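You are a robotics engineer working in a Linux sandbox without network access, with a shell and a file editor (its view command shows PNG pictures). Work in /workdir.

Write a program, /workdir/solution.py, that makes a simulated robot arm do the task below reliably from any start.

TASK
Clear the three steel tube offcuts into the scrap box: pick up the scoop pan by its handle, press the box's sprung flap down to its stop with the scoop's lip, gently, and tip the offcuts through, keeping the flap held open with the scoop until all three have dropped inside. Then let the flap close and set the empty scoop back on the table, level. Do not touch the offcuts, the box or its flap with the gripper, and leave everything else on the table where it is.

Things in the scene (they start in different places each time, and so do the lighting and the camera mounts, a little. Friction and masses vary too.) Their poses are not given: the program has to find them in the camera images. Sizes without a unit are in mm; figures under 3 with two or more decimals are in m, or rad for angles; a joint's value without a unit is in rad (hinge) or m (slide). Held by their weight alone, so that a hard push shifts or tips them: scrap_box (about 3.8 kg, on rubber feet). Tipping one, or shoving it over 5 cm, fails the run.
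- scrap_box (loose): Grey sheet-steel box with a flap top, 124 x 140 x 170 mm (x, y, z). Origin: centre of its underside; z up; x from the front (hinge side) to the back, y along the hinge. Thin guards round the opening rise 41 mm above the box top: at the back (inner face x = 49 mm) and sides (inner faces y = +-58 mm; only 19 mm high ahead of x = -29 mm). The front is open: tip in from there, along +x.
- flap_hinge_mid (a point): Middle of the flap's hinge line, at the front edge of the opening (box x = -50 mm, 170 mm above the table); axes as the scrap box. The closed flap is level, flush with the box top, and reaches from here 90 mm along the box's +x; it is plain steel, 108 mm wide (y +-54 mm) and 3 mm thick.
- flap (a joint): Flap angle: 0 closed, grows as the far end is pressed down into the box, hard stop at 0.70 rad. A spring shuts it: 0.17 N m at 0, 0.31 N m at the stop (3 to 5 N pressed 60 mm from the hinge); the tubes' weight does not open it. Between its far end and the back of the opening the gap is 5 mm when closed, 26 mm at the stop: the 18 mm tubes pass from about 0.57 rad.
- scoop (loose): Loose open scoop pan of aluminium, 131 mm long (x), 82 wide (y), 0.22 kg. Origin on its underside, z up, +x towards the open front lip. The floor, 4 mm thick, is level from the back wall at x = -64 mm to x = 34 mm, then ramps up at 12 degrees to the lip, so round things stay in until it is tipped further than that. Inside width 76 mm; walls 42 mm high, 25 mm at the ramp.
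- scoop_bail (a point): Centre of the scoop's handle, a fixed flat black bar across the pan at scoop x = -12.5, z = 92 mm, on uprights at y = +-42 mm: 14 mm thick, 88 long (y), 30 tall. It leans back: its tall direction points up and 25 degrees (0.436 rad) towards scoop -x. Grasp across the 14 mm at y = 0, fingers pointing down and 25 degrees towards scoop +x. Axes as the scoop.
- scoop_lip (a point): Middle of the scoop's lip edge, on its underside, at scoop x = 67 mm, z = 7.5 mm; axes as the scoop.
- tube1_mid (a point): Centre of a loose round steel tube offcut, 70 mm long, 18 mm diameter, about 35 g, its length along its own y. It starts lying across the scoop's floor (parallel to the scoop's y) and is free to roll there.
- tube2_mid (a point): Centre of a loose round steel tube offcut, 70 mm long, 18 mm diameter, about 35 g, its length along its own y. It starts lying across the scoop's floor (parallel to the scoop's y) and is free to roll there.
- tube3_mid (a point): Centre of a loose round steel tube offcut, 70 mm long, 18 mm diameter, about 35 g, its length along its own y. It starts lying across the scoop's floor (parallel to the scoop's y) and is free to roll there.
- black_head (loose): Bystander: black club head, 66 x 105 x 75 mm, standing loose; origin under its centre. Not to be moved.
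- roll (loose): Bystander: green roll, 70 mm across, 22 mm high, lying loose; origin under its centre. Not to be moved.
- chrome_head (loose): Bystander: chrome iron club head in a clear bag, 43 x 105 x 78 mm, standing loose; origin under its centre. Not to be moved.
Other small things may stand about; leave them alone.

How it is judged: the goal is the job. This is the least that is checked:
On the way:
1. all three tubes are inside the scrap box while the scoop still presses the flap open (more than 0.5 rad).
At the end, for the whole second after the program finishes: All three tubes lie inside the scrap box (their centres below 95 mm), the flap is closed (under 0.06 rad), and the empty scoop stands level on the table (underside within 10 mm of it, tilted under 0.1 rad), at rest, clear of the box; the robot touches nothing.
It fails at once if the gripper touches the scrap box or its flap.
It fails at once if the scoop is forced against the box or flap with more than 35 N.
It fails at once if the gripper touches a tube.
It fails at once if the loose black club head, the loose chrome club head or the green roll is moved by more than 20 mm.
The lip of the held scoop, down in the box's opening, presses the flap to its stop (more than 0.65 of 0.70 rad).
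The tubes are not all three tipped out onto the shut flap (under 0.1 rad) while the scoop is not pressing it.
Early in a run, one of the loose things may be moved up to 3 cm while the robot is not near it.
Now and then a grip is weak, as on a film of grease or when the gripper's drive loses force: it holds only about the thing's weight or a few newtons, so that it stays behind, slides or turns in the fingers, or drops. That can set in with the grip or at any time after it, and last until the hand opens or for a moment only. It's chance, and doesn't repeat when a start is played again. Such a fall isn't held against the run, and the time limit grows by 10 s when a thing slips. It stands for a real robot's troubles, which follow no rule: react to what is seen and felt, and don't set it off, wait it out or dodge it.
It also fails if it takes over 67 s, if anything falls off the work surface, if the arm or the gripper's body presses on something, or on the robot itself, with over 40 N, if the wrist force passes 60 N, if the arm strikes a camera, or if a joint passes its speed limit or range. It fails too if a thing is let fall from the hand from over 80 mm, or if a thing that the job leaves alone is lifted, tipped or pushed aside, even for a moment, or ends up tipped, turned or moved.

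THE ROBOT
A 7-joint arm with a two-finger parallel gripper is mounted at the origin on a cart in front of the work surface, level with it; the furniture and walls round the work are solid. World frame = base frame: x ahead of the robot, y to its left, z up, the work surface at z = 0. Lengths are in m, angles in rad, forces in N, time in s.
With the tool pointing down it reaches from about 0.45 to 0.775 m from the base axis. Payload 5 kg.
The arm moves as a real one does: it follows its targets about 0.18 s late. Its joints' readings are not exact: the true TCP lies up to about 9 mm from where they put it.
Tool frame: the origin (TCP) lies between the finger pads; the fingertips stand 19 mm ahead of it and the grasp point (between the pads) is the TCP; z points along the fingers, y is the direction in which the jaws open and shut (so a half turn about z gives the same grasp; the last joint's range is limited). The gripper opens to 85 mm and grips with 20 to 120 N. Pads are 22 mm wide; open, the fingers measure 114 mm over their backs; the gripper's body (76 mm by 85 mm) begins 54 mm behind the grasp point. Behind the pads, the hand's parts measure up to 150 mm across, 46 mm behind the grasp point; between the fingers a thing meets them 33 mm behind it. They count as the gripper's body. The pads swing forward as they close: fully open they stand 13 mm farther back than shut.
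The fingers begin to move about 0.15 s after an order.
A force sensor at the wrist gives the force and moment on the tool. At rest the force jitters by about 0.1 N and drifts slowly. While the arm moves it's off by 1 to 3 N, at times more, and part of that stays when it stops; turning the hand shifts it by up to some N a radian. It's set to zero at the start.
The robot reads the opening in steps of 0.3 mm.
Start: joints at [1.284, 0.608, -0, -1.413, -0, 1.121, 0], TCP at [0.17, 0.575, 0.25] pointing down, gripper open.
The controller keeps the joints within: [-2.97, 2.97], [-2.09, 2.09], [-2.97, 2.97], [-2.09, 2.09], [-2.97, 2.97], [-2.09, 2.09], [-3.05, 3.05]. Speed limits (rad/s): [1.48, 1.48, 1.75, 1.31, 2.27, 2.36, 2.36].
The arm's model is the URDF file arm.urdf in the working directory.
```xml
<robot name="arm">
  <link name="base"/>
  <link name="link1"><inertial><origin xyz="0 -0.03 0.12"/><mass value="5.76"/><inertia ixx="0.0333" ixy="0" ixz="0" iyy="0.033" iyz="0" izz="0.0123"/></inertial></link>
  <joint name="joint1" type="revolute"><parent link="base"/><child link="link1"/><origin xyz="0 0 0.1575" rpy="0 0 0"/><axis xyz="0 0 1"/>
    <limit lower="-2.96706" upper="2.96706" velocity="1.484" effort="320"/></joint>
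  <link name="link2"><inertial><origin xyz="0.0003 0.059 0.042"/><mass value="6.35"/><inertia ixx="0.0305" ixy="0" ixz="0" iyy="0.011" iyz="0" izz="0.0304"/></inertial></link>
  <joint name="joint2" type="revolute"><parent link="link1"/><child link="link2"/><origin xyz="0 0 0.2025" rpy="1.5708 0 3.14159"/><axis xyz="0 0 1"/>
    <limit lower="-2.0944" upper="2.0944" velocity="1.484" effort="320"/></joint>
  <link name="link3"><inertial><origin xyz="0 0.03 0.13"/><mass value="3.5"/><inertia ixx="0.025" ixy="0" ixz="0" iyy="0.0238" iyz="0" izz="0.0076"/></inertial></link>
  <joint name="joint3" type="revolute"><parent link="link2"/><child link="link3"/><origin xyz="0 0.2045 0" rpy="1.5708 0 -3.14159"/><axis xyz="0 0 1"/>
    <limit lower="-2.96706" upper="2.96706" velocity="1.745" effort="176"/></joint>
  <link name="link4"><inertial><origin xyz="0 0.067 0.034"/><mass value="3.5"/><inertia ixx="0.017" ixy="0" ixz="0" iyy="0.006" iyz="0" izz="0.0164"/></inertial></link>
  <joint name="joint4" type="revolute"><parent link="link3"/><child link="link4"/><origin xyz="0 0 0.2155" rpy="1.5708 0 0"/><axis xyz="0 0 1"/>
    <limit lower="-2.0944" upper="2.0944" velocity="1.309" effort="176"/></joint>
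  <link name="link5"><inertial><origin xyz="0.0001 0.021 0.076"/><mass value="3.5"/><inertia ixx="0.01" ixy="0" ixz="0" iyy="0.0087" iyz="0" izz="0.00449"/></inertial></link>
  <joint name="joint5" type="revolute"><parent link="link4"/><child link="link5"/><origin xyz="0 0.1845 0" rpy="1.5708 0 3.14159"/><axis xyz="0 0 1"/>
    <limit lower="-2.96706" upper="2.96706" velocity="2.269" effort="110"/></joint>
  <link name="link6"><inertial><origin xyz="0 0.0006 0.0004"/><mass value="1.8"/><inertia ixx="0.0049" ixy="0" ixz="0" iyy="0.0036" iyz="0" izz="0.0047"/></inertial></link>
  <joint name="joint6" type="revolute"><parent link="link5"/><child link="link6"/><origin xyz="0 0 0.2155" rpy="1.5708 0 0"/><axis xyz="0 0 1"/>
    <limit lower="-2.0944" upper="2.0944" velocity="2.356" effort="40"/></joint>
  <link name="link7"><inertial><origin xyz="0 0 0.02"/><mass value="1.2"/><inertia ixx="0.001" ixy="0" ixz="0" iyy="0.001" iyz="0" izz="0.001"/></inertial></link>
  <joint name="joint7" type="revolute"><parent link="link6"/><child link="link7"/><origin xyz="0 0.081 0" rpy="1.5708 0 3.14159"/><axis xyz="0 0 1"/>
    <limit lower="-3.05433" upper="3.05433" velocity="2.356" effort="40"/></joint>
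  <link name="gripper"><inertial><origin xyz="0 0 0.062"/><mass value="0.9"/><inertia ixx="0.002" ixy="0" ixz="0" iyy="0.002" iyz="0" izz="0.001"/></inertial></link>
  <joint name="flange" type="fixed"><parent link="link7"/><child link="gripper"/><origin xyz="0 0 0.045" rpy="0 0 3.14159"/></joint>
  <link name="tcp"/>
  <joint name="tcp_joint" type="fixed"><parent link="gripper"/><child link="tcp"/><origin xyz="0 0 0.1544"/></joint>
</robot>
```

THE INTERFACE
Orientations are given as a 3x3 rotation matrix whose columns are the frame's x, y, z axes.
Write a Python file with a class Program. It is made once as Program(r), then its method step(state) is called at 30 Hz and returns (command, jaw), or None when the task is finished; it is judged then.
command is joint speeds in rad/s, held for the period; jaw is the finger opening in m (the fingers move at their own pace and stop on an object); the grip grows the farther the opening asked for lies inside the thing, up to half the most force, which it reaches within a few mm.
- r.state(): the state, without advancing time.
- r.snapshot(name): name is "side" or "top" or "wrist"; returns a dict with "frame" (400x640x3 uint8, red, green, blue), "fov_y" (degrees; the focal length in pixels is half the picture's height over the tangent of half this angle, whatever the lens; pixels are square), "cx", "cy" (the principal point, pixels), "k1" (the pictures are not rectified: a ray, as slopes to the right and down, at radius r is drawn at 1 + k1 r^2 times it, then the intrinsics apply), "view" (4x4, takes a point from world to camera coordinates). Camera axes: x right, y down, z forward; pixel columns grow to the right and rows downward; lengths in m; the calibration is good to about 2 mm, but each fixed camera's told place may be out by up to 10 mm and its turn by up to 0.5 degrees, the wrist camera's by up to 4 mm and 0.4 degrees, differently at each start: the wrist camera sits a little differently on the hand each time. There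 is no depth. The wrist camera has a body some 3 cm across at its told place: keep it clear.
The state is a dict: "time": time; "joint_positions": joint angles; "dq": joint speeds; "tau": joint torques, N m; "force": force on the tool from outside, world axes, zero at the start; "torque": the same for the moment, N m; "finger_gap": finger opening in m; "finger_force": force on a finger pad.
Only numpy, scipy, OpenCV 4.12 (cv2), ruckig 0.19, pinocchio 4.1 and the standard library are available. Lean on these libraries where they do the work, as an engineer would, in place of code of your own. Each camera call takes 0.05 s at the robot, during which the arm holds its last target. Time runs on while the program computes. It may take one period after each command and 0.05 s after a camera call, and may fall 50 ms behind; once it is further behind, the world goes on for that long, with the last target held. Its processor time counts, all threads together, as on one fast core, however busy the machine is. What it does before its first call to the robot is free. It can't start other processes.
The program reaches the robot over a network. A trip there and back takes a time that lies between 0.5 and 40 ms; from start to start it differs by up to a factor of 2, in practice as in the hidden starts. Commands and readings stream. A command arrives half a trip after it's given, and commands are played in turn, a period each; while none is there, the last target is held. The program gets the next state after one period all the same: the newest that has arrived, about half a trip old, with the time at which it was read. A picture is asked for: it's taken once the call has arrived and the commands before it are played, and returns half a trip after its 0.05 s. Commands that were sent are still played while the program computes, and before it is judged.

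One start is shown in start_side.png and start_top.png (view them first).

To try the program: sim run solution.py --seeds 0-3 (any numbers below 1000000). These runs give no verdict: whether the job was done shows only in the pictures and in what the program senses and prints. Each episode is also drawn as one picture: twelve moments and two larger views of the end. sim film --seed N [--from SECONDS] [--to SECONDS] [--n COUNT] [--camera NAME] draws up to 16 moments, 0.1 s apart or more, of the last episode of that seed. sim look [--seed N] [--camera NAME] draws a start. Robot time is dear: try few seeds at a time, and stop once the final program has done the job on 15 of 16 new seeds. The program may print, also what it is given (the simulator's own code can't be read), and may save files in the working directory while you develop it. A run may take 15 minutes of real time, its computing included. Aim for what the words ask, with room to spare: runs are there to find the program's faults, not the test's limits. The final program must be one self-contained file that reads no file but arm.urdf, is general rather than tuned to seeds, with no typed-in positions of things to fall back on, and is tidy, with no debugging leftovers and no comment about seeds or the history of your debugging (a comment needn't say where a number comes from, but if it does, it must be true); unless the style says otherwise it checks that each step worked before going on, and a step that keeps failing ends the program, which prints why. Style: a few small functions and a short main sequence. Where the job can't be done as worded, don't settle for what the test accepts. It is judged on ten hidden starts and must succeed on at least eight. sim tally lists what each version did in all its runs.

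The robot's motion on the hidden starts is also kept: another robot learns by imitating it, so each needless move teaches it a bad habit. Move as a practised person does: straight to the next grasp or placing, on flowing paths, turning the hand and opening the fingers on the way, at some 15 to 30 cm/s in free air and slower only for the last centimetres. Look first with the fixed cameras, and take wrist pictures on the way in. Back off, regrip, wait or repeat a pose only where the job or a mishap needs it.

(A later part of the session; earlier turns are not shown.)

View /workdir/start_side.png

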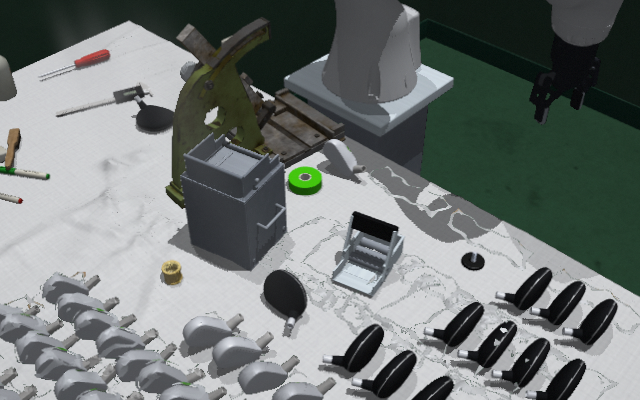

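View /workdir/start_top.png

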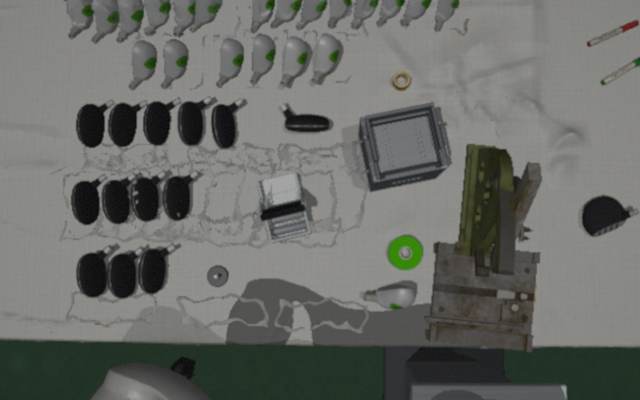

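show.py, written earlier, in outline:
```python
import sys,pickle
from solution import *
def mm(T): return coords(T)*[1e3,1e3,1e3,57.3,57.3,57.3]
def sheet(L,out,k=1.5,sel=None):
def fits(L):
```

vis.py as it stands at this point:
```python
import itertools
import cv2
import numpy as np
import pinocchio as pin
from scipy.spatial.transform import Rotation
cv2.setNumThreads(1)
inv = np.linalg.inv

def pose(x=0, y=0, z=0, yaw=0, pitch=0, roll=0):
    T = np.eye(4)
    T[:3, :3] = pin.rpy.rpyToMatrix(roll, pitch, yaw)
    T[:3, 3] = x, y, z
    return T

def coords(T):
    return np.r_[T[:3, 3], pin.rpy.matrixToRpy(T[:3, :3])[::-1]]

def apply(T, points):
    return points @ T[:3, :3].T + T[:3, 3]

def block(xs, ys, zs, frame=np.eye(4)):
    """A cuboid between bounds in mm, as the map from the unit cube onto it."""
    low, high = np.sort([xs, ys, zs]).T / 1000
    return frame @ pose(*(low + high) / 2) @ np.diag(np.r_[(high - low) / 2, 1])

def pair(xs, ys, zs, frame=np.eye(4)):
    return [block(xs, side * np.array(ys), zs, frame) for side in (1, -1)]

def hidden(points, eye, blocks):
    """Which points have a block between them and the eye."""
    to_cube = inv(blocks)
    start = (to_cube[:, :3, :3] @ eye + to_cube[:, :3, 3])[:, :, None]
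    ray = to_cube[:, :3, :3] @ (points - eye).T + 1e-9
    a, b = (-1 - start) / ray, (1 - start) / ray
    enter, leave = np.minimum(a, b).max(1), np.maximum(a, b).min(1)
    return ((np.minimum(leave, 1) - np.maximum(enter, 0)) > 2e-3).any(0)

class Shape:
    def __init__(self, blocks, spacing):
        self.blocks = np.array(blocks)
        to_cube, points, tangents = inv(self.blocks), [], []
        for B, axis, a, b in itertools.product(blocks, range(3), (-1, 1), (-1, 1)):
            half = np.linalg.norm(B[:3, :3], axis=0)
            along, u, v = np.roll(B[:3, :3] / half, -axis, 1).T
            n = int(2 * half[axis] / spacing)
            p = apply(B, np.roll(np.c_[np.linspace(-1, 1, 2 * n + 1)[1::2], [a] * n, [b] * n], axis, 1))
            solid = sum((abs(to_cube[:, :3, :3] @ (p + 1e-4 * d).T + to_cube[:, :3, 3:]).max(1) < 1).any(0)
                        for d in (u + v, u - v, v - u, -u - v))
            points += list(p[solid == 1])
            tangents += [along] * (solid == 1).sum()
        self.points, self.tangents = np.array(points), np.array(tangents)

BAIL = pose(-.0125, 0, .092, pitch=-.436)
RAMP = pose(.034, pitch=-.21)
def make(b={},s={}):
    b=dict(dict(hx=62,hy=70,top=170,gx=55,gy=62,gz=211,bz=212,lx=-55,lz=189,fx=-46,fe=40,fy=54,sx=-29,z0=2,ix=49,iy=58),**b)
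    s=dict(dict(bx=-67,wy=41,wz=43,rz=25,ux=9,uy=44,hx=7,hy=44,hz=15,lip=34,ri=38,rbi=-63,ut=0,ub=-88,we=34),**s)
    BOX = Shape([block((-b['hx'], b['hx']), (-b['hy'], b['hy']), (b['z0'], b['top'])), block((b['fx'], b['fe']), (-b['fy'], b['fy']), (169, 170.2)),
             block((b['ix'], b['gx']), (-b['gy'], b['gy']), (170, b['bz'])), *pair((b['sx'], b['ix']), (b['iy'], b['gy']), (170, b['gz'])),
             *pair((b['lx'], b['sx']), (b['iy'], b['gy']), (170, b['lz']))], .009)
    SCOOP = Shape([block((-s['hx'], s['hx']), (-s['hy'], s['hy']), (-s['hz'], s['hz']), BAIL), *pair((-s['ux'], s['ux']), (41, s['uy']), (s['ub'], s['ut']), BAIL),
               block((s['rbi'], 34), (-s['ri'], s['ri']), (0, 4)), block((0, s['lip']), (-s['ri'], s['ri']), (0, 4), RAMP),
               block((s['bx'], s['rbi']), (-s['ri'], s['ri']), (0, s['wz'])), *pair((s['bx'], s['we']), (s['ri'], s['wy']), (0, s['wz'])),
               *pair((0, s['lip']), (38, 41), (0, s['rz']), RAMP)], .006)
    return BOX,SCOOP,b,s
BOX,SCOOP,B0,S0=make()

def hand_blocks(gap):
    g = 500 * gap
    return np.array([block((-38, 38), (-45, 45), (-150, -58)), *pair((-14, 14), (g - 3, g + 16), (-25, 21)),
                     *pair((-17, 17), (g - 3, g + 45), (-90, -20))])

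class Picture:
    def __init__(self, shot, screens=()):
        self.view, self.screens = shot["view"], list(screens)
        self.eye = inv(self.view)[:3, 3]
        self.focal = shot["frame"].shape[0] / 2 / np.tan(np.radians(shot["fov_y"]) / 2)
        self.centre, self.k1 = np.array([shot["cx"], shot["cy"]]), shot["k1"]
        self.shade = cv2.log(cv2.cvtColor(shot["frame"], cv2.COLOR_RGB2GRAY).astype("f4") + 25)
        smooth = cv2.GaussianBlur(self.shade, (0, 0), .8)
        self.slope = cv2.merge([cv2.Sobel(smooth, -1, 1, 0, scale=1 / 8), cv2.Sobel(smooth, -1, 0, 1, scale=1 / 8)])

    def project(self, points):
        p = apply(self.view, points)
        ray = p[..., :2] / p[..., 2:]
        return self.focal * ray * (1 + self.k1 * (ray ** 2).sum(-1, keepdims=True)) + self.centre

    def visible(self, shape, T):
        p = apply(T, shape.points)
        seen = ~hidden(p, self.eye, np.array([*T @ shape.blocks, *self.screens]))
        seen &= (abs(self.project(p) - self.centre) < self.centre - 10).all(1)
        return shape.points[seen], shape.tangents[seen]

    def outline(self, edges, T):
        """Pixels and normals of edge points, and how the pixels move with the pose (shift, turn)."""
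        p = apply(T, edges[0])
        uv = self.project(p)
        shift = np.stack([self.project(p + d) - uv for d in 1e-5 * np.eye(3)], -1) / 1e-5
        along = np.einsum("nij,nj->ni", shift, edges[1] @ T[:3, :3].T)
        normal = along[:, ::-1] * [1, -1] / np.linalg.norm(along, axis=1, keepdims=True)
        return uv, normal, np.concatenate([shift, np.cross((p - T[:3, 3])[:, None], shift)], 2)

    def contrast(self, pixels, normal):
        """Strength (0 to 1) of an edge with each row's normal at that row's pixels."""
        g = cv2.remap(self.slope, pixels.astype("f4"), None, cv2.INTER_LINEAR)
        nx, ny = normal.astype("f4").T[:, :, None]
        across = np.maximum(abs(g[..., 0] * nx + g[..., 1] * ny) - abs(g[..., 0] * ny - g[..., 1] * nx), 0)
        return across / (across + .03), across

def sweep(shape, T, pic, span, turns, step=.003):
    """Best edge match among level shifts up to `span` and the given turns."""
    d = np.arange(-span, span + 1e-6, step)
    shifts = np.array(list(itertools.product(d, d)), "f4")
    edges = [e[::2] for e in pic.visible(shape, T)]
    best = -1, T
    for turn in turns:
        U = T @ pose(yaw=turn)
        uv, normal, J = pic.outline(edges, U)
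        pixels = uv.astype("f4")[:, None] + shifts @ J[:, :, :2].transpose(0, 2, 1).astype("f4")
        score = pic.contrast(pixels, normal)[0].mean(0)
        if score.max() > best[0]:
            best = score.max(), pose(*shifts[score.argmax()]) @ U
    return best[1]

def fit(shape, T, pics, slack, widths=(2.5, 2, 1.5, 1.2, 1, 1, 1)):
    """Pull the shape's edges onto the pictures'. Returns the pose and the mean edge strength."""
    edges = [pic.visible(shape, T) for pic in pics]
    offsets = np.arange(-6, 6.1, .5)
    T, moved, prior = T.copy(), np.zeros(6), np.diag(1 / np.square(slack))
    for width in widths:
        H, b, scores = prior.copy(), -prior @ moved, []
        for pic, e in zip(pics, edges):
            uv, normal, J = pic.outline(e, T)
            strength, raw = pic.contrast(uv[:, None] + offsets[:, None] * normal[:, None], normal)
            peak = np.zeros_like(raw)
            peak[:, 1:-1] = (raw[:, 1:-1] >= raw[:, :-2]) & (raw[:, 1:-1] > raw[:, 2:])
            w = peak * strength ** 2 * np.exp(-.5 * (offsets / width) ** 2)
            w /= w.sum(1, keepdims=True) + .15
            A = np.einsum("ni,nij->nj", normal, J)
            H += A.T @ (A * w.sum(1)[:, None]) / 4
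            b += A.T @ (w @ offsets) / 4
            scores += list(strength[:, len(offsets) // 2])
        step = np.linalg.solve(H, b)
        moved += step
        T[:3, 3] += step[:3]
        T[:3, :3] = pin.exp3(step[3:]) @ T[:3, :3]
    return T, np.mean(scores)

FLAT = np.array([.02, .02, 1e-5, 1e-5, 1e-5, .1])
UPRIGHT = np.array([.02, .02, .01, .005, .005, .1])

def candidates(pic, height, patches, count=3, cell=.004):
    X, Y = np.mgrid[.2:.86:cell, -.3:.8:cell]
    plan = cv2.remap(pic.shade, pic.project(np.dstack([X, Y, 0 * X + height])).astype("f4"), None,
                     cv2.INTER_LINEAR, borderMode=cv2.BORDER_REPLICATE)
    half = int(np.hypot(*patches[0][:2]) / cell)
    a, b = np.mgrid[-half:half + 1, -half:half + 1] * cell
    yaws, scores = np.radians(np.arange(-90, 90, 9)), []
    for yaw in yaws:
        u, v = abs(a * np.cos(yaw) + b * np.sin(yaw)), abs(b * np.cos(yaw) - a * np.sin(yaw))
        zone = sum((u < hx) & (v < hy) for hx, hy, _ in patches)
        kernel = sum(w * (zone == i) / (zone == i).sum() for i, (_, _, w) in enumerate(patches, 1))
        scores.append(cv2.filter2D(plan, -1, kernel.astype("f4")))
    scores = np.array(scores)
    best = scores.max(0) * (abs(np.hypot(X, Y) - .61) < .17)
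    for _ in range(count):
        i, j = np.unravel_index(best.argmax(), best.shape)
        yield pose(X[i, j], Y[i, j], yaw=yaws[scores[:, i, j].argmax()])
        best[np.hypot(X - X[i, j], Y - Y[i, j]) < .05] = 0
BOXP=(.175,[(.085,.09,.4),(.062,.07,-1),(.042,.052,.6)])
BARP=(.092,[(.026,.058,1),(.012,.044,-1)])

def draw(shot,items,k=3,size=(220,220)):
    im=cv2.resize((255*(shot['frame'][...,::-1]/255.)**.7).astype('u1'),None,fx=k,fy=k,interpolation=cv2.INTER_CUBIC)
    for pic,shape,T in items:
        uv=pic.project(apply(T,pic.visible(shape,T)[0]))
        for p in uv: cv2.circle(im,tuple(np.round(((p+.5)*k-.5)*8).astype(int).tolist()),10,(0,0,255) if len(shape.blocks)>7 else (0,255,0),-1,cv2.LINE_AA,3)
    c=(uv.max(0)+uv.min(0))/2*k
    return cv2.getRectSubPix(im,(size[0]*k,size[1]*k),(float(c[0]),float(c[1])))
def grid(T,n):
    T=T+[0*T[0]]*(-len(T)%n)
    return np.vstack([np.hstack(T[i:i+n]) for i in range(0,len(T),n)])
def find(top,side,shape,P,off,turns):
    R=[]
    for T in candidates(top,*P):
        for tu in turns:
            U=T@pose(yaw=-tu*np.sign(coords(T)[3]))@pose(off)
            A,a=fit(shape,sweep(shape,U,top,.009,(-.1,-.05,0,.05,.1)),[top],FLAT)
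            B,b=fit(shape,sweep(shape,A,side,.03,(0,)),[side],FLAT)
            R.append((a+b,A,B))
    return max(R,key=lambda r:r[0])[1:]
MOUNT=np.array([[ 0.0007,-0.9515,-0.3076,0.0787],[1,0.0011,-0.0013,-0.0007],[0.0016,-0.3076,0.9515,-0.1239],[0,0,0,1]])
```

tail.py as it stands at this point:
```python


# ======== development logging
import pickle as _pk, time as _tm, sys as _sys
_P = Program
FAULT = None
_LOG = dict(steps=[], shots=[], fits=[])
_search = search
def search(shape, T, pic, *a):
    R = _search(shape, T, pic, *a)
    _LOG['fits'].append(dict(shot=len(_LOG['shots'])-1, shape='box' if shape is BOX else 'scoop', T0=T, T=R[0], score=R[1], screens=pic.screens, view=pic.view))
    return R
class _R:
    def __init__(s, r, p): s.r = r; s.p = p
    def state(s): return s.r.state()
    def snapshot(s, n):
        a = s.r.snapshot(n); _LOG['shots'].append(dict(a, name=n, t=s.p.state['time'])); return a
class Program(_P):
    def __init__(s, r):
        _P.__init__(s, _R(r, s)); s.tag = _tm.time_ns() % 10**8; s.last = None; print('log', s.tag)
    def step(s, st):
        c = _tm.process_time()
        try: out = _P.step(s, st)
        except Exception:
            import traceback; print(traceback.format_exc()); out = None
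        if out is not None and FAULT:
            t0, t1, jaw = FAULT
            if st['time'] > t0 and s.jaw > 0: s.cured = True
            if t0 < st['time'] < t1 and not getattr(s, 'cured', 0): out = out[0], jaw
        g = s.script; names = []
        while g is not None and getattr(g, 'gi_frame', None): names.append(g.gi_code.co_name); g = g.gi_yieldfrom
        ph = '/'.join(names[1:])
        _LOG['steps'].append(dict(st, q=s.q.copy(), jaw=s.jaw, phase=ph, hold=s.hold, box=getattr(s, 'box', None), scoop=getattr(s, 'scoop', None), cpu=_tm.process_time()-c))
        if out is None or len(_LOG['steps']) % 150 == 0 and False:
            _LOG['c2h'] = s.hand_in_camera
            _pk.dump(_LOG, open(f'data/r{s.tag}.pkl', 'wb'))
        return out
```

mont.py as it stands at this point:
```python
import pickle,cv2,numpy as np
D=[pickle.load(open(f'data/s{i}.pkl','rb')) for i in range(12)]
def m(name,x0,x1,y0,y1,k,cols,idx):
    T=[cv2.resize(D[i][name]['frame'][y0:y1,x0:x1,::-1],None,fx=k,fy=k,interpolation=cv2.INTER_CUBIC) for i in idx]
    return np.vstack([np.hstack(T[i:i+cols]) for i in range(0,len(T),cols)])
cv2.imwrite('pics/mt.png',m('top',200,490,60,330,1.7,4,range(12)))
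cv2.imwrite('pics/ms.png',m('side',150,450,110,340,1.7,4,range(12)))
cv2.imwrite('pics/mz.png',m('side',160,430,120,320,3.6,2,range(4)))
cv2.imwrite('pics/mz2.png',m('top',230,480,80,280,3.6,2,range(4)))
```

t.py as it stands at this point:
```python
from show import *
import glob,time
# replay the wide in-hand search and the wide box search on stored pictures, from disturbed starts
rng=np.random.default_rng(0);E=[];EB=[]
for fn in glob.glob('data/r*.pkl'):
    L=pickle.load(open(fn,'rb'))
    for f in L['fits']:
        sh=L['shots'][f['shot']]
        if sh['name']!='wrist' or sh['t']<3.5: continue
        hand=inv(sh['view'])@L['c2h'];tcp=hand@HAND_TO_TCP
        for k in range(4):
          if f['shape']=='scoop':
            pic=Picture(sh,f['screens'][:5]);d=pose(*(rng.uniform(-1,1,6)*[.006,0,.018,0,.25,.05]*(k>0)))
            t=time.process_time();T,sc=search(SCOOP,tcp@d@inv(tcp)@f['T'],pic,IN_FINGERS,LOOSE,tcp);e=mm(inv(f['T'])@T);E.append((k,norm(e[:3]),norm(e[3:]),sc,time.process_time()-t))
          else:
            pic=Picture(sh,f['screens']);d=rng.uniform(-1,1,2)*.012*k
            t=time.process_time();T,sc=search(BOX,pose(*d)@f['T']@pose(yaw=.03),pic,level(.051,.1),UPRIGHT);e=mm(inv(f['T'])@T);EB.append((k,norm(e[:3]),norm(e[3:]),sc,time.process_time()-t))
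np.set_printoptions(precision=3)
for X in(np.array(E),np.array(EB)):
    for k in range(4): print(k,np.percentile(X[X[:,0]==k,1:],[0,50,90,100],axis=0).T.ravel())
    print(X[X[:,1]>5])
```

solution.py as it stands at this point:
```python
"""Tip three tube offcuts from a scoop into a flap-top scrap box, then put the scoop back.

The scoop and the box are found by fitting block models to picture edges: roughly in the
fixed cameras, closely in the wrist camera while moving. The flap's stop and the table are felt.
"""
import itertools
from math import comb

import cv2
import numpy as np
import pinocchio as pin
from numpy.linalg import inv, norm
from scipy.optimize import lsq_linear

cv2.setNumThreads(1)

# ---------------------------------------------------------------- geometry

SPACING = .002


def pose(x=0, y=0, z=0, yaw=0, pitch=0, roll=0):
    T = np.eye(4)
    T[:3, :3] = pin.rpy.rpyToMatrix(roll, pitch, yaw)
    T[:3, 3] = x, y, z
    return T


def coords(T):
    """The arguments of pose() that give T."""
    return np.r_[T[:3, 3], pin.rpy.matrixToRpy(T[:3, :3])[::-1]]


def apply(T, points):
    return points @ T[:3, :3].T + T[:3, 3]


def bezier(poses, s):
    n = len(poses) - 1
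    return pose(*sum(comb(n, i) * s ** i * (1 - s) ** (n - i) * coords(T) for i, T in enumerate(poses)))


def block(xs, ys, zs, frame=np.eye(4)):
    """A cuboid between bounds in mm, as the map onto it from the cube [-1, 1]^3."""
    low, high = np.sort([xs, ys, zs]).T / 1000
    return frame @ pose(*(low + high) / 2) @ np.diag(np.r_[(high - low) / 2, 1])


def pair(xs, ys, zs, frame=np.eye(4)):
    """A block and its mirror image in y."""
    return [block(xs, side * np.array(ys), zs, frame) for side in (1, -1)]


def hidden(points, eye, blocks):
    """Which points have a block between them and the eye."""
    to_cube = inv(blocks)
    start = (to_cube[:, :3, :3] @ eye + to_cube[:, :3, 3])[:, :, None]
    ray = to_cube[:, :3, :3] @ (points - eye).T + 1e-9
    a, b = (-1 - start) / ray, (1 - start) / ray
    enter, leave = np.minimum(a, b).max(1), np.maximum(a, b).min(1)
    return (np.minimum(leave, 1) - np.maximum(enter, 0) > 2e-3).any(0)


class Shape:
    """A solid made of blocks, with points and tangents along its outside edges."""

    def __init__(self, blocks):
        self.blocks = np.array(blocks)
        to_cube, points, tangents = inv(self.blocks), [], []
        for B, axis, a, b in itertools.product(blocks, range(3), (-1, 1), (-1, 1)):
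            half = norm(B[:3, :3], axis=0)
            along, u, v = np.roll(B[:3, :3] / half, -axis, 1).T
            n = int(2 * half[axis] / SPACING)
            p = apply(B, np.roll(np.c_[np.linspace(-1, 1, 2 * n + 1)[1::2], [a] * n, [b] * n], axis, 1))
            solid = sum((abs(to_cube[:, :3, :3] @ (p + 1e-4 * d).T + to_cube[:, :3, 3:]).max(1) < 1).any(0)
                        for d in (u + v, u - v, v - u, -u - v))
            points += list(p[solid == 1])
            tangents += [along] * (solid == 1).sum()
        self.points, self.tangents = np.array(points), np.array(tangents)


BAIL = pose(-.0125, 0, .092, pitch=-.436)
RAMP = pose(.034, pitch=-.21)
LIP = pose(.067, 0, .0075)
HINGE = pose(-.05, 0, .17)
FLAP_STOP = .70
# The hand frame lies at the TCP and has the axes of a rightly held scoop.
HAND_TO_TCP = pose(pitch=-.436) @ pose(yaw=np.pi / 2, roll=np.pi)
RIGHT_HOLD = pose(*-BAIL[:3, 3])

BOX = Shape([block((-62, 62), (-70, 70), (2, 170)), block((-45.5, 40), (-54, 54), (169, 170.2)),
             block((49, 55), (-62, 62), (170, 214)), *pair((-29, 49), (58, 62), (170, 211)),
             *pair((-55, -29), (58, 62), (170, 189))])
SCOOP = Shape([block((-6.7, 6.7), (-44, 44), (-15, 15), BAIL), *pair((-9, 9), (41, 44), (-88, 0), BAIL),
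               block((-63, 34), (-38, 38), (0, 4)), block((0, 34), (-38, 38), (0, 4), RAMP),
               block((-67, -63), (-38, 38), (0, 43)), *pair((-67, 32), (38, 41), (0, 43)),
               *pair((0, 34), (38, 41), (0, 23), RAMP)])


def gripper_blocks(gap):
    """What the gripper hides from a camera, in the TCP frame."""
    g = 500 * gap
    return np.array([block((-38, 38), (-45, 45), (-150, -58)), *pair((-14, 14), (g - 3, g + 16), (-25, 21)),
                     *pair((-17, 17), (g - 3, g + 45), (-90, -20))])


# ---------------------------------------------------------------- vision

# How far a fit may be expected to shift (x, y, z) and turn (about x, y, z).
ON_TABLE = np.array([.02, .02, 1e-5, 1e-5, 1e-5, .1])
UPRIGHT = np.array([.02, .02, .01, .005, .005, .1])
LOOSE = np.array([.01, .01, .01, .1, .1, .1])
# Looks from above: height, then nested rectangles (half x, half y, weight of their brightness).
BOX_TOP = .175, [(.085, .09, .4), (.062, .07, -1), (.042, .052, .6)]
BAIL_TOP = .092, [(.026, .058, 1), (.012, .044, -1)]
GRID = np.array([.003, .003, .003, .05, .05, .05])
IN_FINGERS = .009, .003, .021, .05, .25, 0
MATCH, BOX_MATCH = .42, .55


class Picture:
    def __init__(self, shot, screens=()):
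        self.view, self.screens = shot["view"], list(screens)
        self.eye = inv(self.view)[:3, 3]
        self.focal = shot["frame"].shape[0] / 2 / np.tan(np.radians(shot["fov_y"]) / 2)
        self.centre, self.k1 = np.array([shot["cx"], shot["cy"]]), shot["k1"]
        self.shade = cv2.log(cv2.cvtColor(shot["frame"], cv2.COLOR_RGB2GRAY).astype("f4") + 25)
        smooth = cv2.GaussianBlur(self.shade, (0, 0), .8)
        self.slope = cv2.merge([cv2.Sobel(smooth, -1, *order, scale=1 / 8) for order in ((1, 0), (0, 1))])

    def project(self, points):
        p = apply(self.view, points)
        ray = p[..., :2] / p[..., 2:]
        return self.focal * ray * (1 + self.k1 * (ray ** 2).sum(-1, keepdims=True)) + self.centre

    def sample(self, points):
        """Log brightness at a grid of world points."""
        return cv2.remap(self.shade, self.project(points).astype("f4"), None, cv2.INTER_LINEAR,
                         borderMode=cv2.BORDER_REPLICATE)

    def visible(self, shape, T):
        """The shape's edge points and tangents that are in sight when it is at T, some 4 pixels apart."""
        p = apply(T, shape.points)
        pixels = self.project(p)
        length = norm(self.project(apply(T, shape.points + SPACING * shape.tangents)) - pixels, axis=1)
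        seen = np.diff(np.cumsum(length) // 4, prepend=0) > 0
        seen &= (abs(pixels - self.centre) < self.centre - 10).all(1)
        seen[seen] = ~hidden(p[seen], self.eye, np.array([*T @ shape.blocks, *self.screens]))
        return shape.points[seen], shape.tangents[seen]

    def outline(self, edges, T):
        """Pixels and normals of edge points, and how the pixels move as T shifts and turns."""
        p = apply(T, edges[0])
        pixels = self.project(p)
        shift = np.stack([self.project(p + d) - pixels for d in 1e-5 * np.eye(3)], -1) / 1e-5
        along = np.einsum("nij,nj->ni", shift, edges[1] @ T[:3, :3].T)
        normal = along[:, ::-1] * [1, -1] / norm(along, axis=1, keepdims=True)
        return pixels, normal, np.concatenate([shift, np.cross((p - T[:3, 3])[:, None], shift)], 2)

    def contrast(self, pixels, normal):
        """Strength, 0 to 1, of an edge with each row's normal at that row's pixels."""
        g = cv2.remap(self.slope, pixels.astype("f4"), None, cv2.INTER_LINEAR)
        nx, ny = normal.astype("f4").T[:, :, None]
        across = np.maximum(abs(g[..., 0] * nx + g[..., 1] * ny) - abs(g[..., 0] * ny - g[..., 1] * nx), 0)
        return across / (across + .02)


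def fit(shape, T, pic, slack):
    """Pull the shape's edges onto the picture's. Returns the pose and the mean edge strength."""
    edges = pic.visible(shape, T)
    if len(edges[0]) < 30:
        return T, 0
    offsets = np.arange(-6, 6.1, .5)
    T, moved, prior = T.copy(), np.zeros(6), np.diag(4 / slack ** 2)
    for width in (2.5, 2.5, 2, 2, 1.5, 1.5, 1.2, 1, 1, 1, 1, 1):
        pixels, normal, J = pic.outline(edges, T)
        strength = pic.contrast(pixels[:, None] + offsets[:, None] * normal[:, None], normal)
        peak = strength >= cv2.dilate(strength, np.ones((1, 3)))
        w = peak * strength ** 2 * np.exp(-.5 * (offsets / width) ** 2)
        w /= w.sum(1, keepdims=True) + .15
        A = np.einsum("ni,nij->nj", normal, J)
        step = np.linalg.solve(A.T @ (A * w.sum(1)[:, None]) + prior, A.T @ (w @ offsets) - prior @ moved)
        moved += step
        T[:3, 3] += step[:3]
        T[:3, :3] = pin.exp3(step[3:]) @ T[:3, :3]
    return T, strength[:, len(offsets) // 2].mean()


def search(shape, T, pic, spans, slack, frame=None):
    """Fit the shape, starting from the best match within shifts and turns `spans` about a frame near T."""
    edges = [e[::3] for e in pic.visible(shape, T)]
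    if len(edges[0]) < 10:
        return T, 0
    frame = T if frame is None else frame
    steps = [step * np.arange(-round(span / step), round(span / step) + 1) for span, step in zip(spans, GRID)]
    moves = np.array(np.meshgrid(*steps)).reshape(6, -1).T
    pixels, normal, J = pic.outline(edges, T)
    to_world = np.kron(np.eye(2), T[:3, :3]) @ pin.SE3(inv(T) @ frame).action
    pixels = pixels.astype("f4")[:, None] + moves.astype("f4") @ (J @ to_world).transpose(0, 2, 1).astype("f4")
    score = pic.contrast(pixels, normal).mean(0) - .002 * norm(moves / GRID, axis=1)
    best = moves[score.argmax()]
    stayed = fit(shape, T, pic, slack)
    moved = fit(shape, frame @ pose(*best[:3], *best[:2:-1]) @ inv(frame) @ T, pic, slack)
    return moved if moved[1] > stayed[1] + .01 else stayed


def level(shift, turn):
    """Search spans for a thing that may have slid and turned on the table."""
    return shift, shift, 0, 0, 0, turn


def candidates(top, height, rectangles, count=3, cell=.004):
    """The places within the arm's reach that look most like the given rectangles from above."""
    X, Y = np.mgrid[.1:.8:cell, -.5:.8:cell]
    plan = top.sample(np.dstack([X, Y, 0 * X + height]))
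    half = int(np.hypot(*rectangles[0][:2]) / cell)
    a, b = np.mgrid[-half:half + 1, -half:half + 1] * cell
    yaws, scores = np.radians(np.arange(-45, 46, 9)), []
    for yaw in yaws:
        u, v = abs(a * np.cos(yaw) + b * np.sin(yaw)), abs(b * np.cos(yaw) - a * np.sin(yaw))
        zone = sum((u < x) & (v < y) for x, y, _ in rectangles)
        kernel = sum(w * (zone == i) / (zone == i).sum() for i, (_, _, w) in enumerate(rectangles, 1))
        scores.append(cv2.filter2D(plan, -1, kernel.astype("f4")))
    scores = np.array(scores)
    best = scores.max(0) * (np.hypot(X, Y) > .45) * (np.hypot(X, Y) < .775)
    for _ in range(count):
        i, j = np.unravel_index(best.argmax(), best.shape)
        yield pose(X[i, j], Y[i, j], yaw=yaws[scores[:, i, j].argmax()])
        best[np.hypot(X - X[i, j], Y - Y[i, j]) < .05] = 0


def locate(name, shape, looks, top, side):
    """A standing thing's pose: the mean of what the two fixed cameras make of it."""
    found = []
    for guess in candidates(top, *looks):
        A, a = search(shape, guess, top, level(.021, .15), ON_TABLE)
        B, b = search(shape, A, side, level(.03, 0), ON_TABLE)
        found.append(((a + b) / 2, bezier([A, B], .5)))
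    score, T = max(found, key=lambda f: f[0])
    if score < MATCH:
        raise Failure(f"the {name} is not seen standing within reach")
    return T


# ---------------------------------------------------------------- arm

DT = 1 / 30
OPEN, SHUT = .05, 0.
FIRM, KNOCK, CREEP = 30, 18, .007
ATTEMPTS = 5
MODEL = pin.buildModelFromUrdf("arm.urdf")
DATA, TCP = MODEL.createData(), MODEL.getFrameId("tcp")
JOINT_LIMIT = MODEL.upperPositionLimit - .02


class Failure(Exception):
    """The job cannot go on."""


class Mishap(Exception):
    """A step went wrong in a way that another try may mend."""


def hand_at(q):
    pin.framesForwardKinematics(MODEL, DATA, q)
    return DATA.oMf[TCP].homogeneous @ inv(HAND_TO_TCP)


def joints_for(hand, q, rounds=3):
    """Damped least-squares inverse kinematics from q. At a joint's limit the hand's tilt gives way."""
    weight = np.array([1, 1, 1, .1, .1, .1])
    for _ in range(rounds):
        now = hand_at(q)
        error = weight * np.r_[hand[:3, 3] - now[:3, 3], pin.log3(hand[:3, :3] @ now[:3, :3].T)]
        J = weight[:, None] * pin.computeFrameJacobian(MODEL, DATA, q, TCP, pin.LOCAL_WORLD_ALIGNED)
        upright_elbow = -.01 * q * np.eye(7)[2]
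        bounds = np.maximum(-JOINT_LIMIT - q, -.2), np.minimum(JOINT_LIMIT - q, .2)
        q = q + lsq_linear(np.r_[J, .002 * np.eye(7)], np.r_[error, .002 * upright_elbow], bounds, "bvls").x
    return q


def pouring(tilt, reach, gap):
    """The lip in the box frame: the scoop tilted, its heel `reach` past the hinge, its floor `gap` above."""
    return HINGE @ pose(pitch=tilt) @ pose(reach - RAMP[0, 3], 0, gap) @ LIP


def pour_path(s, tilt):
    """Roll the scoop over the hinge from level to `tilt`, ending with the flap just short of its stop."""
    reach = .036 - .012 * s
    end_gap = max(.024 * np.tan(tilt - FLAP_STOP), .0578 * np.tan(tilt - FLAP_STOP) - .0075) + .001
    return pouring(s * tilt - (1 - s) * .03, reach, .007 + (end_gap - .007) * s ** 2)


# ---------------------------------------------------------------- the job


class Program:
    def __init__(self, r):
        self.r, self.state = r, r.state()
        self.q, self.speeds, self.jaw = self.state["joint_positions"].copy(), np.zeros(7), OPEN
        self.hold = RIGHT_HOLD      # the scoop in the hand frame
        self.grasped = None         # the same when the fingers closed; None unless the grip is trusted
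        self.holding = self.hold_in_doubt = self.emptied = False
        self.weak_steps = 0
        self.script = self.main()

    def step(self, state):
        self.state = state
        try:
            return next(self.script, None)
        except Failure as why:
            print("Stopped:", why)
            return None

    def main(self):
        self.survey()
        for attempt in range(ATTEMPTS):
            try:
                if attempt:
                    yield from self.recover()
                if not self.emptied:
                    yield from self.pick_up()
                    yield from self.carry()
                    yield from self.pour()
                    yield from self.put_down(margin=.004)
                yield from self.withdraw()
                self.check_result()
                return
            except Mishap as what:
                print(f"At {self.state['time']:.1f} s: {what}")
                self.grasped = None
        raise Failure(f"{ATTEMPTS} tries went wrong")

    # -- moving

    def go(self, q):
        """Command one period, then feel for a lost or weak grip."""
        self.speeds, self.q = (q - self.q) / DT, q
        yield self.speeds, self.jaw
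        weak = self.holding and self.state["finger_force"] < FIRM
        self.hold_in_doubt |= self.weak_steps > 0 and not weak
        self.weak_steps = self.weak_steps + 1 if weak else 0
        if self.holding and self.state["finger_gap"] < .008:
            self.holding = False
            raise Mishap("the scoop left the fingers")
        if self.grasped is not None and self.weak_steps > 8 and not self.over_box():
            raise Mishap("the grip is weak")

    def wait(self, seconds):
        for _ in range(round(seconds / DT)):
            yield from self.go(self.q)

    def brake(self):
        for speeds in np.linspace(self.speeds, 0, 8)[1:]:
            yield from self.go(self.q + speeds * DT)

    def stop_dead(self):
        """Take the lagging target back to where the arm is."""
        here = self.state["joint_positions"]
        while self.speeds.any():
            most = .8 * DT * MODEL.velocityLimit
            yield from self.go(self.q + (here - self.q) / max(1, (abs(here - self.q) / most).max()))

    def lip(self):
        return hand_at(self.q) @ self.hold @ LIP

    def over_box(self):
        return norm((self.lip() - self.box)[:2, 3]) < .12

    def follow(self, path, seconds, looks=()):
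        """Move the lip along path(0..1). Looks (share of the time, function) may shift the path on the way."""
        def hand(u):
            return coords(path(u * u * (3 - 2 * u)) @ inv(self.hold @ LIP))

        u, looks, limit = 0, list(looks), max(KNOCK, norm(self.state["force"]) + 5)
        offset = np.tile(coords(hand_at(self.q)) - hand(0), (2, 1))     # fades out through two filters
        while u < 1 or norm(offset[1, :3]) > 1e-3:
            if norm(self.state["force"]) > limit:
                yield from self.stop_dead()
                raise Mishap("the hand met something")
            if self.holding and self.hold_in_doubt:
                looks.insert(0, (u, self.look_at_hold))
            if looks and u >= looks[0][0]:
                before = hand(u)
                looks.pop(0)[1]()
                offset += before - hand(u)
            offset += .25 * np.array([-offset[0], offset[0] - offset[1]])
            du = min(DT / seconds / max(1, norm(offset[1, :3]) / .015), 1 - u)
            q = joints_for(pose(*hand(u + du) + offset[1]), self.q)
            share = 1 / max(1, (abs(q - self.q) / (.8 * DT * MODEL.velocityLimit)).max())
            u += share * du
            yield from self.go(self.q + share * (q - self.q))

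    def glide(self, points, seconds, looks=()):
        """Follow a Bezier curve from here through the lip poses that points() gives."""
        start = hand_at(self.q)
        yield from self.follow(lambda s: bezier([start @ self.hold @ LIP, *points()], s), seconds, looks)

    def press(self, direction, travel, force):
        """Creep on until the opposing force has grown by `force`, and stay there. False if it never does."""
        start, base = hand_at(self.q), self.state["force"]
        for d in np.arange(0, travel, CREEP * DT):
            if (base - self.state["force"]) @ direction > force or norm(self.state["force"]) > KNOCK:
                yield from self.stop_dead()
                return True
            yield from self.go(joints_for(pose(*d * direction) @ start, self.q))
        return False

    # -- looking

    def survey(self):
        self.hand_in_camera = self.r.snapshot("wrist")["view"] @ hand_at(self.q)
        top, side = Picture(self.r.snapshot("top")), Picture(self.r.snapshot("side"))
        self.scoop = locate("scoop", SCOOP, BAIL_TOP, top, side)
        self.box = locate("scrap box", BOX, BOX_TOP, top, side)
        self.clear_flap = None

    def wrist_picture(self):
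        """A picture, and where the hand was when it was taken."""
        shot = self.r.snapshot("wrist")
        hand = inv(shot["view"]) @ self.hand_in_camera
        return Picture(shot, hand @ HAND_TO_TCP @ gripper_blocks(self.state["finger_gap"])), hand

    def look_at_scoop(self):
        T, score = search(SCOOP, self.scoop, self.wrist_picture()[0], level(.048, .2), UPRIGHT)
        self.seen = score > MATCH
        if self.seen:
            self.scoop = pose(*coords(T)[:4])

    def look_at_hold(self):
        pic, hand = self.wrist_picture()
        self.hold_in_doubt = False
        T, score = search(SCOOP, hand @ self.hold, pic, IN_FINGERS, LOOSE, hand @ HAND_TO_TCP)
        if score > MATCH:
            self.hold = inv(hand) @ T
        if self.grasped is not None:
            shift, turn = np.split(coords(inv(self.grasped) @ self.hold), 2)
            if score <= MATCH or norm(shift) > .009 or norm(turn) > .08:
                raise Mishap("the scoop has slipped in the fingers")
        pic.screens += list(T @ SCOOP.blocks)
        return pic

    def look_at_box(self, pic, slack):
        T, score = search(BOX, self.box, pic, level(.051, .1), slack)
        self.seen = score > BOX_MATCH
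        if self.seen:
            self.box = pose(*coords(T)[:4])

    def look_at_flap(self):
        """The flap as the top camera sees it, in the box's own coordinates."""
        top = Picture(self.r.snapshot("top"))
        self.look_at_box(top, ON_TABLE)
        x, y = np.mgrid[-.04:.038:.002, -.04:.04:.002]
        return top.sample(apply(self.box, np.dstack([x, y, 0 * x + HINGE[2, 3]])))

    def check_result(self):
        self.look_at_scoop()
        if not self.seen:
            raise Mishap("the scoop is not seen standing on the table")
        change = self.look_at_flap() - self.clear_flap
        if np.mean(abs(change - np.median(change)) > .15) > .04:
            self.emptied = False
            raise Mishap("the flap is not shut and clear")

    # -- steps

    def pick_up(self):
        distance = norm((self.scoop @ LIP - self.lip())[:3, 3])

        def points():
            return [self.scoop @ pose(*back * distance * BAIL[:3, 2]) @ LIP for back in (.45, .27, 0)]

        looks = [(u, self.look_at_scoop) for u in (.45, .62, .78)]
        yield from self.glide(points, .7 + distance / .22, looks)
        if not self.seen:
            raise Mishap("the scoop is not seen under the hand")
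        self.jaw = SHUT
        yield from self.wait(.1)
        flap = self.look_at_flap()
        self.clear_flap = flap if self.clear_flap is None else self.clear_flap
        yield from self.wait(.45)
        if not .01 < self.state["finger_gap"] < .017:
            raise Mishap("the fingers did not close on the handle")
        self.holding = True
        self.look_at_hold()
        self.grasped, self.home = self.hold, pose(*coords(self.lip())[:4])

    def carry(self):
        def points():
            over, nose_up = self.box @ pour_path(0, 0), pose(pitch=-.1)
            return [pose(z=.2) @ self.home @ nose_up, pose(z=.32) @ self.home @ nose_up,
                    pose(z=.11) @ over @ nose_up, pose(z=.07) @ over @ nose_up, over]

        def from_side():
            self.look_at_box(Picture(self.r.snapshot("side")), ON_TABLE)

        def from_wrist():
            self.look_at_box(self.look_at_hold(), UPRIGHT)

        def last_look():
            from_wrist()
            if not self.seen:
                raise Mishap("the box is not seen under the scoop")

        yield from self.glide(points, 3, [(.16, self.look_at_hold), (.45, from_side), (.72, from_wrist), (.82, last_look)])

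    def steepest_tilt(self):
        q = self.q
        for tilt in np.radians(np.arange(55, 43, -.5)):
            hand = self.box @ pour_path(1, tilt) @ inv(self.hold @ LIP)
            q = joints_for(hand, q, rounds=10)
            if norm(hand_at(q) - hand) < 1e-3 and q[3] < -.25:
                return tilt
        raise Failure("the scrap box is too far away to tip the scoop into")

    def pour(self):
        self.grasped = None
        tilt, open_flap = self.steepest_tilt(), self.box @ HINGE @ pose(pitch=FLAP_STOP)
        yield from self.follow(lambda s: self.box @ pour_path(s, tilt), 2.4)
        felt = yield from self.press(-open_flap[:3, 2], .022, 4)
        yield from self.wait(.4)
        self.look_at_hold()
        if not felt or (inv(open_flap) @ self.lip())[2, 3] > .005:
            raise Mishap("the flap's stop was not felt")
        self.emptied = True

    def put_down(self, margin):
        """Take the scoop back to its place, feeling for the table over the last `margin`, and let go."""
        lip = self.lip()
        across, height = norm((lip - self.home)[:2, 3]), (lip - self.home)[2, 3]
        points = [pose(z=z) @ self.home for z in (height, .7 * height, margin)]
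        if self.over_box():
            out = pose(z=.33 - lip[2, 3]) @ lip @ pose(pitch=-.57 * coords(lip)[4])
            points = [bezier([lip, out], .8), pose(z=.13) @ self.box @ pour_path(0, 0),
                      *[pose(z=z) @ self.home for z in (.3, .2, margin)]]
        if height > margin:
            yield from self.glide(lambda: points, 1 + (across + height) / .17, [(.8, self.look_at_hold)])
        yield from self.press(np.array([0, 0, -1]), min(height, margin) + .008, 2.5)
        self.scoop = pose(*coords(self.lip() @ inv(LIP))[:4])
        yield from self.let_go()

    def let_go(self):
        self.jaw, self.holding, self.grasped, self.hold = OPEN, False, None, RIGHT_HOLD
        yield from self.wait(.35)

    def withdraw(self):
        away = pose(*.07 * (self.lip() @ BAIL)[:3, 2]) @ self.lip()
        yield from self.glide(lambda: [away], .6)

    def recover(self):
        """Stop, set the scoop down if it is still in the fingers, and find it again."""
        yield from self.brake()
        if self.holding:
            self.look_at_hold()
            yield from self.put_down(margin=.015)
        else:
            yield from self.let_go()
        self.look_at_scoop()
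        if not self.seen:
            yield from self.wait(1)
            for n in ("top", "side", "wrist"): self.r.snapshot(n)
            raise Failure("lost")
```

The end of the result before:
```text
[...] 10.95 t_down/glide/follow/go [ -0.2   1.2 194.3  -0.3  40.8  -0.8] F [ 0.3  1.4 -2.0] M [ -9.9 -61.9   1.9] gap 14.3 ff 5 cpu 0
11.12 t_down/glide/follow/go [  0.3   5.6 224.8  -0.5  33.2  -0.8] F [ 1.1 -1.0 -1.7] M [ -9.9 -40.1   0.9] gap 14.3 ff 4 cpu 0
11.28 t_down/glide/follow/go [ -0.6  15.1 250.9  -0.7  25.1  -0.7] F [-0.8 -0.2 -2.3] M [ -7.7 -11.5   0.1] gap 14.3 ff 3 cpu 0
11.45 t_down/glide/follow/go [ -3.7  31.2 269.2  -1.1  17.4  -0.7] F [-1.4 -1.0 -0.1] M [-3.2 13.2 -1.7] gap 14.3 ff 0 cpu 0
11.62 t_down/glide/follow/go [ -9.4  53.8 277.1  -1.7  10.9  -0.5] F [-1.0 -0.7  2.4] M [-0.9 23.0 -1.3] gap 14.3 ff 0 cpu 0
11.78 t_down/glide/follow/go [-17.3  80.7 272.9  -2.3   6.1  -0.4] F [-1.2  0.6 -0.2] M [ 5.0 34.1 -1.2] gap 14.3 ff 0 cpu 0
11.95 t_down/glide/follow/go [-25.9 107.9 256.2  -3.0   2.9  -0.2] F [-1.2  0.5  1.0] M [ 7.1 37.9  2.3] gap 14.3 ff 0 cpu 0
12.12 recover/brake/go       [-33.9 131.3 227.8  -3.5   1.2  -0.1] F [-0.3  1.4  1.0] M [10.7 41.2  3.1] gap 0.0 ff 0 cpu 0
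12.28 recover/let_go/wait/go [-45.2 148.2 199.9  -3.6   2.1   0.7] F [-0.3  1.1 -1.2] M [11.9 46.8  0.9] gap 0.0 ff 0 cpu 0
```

```bash
cd /workdir; python - <<'E'
s=open('solution.py').read()
a=s.index("        self.look_at_scoop()\n        if not self.seen:\n            yield from self.wait(1)")
s=s[:a]+'''        self.look_at_scoop()
        if not self.seen:
            yield from self.withdraw()
            yield from self.glide(lambda: [pose(z=.1) @ self.lip_at_start, self.lip_at_start], 2.5)
            yield from self.wait(.2)
            self.survey()
'''
s=s.replace("""        self.hand_in_camera = self.r.snapshot("wrist")["view"] @ hand_at(self.q)
""","").replace("""        self.clear_flap = None

""","\n").replace("""        self.weak_steps = 0
        self.script""","""        self.weak_steps, self.clear_flap, self.lip_at_start = 0, None, self.lip()
        self.hand_in_camera = r.snapshot("wrist")["view"] @ hand_at(self.q)
        self.script""")
s=s.replace("np.arange(-45, 46, 9)","np.arange(-90, 90, 9)").replace("- .0075) + .001","- .0075)")
s=s.replace('''    for guess in candidates(top, *looks):
        A, a = search(shape, guess,''','''    for place, turn in itertools.product(candidates(top, *looks), turns):
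        A, a = search(shape, place @ pose(yaw=turn),''').replace("def locate(name, shape, looks, top, side)","def locate(name, shape, looks, turns, top, side)")
s=s.replace("BAIL_TOP, top","BAIL_TOP, (0, np.pi), top").replace("BOX_TOP, top","BOX_TOP, (0, np.pi / 2, -np.pi / 2), top")
s=s.replace("""        distance = norm((self.scoop @ LIP""","""        if not reaches(self.scoop @ inv(RIGHT_HOLD), self.q):
            raise Failure("the scoop's handle is out of reach")
        distance = norm((self.scoop @ LIP""")
s=s.replace('''def pouring(''','''def reaches(hand, q):
    """Whether the hand can get to a pose from q without the elbow locking straight."""
    q = joints_for(hand, q, rounds=16)
    return norm(hand_at(q) - hand) < 2e-3 and q[3] < -.25


def pouring(''')
s=s.replace('''        q = self.q
        for tilt in np.radians(np.arange(55, 43, -.5)):
            hand = self.box @ pour_path(1, tilt) @ inv(self.hold @ LIP)
            q = joints_for(hand, q, rounds=10)
            if norm(hand_at(q) - hand) < 1e-3 and q[3] < -.25:
                return tilt
''','''        for tilt in np.radians(np.arange(55, 43, -1)):
            if reaches(self.box @ pour_path(1, tilt) @ inv(self.hold @ LIP), self.q):
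                return tilt
''')
open('solution.py','w').write(s)
t=open('tail.py').read().replace("t=s.p.state['time']","t=s.p.state['time']")
E
cat > t.py <<'E'
from show import *
import glob,time
np.set_printoptions(precision=3)
D=[pickle.load(open(f'data/s{i}.pkl','rb')) for i in range(12)]
for fn in glob.glob('data/r*.pkl'):
    L=pickle.load(open(fn,'rb'));D.append(dict(top=L['shots'][1],side=L['shots'][2]))
for d in D:
    t=time.process_time();top,side=Picture(d['top']),Picture(d['side']);o=[]
    for sh,lk,tu in((SCOOP,BAIL_TOP,(0,np.pi)),(BOX,BOX_TOP,(0,1.57,-1.57))):
        r=[]
        for g,u in itertools.product(candidates(top,*lk),tu):
            A,a=search(sh,g@pose(yaw=u),top,level(.021,.15),ON_TABLE);B,b=search(sh,A,side,level(.03,0),ON_TABLE);r.append(((a+b)/2,*coords(A)[[0,1,3]]))
        r.sort(reverse=True);o+=[*r[0],r[1][0]]
    print(np.array(o),round(time.process_time()-t,2))
q=np.array([.37,.258,.03,-1.98,-.13,.43,-1.36]);t=time.process_time()
print([reaches(pose(.655,.18,0,.1)@pour_path(1,np.radians(a))@inv(RIGHT_HOLD@LIP),q) for a in range(55,43,-1)],time.process_time()-t)
print([reaches(pose(.6,.18,0,-.1)@pour_path(1,np.radians(a))@inv(RIGHT_HOLD@LIP),q) for a in range(55,43,-1)])
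q=np.array([1.284, 0.608, -0, -1.413, -0, 1.121, 0])
for x,y in((.42,.36),(.41,.38),(.44,.39),(.58,.46)): print([int(reaches(pose(x,y,0,a)@inv(RIGHT_HOLD),q)) for a in np.arange(-1.5,1.6,.25)])
E
OMP_NUM_THREADS=1 python t.py
```

```text
[ 0.631  0.464  0.416 -0.007  0.458  0.754  0.588  0.210  0.256  0.532] 0.48
[ 0.592  0.510  0.424 -0.262  0.449  0.715  0.586  0.153 -0.174  0.607] 0.48
[ 0.628  0.450  0.392 -0.162  0.408  0.732  0.567  0.139  0.076  0.501] 0.48
[ 0.612  0.528  0.432  0.249  0.481  0.701  0.609  0.149 -0.215  0.546] 0.49
[ 0.580  0.493  0.400 -0.172  0.416  0.719  0.615  0.170 -0.187  0.614] 0.5
[ 0.605  0.447  0.398 -0.275  0.437  0.756  0.613  0.187 -0.086  0.536] 0.48
[ 0.553  0.539  0.411 -0.027  0.437  0.730  0.598  0.151 -0.028  0.516] 0.48
[ 0.594  0.472  0.429  0.341  0.505  0.742  0.606  0.194 -0.100  0.541] 0.45
[ 0.614  0.527  0.394 -0.027  0.390  0.717  0.582  0.195  0.175  0.524] 0.48
[ 0.555  0.492  0.388  0.351  0.388  0.710  0.625  0.149 -0.151  0.488] 0.45
[0.620 0.524 0.438 0.402 0.474 0.770 0.630 0.155 0.166 0.562] 0.45
[ 0.532  0.443  0.433 -0.175  0.399  0.656  0.557  0.165 -0.202  0.505] 0.45
[0.620 0.524 0.438 0.402 0.475 0.770 0.630 0.155 0.166 0.560] 0.46
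[ 0.555  0.492  0.388  0.351  0.387  0.710  0.625  0.149 -0.151  0.487] 0.43
[ 0.611  0.528  0.432  0.249  0.478  0.701  0.609  0.149 -0.215  0.547] 0.45
[ 0.627  0.450  0.392 -0.162  0.409  0.728  0.567  0.139  0.076  0.501] 0.46
[ 0.579  0.493  0.400 -0.172  0.417  0.725  0.615  0.170 -0.187  0.614] 0.46
[ 0.604  0.447  0.398 -0.275  0.409  0.756  0.613  0.187 -0.086  0.538] 0.46
[ 0.578  0.457  0.441 -0.287  0.373  0.710  0.628  0.195 -0.091  0.495] 0.46
[ 0.608  0.475  0.396 -0.212  0.415  0.738  0.576  0.203 -0.141  0.537] 0.47
[ 0.594  0.472  0.429  0.341  0.485  0.742  0.606  0.194 -0.100  0.539] 0.44
[ 0.532  0.443  0.433 -0.175  0.398  0.655  0.557  0.165 -0.202  0.507] 0.47
[ 0.557  0.539  0.411 -0.027  0.418  0.730  0.598  0.151 -0.028  0.517] 0.47
[ 0.633  0.464  0.416 -0.007  0.458  0.755  0.588  0.210  0.256  0.532] 0.47
[ 0.592  0.510  0.424 -0.262  0.452  0.714  0.586  0.153 -0.174  0.607] 0.49
[ 0.555  0.492  0.388  0.351  0.387  0.710  0.625  0.149 -0.151  0.487] 0.44
[ 0.613  0.527  0.394 -0.027  0.391  0.724  0.582  0.195  0.175  0.524] 0.47
[0.647 0.502 0.420 0.262 0.532 0.728 0.617 0.166 0.221 0.517] 0.47
[np.False_, np.False_, np.False_, np.False_, np.False_, np.False_, np.True_, np.True_, np.True_, np.True_, np.True_, np.True_] 0.04012437999999996
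[np.True_, np.True_, np.True_, np.True_, np.True_, np.True_, np.True_, np.True_, np.True_, np.True_, np.True_, np.True_]
[1, 1, 1, 1, 1, 1, 1, 1, 1, 1, 1, 1, 1]
[1, 1, 1, 1, 1, 1, 1, 1, 1, 1, 1, 1, 1]
[1, 1, 1, 1, 1, 1, 1, 1, 1, 1, 1, 1, 1]
[0, 1, 1, 1, 1, 1, 1, 1, 1, 1, 1, 1, 1]
```

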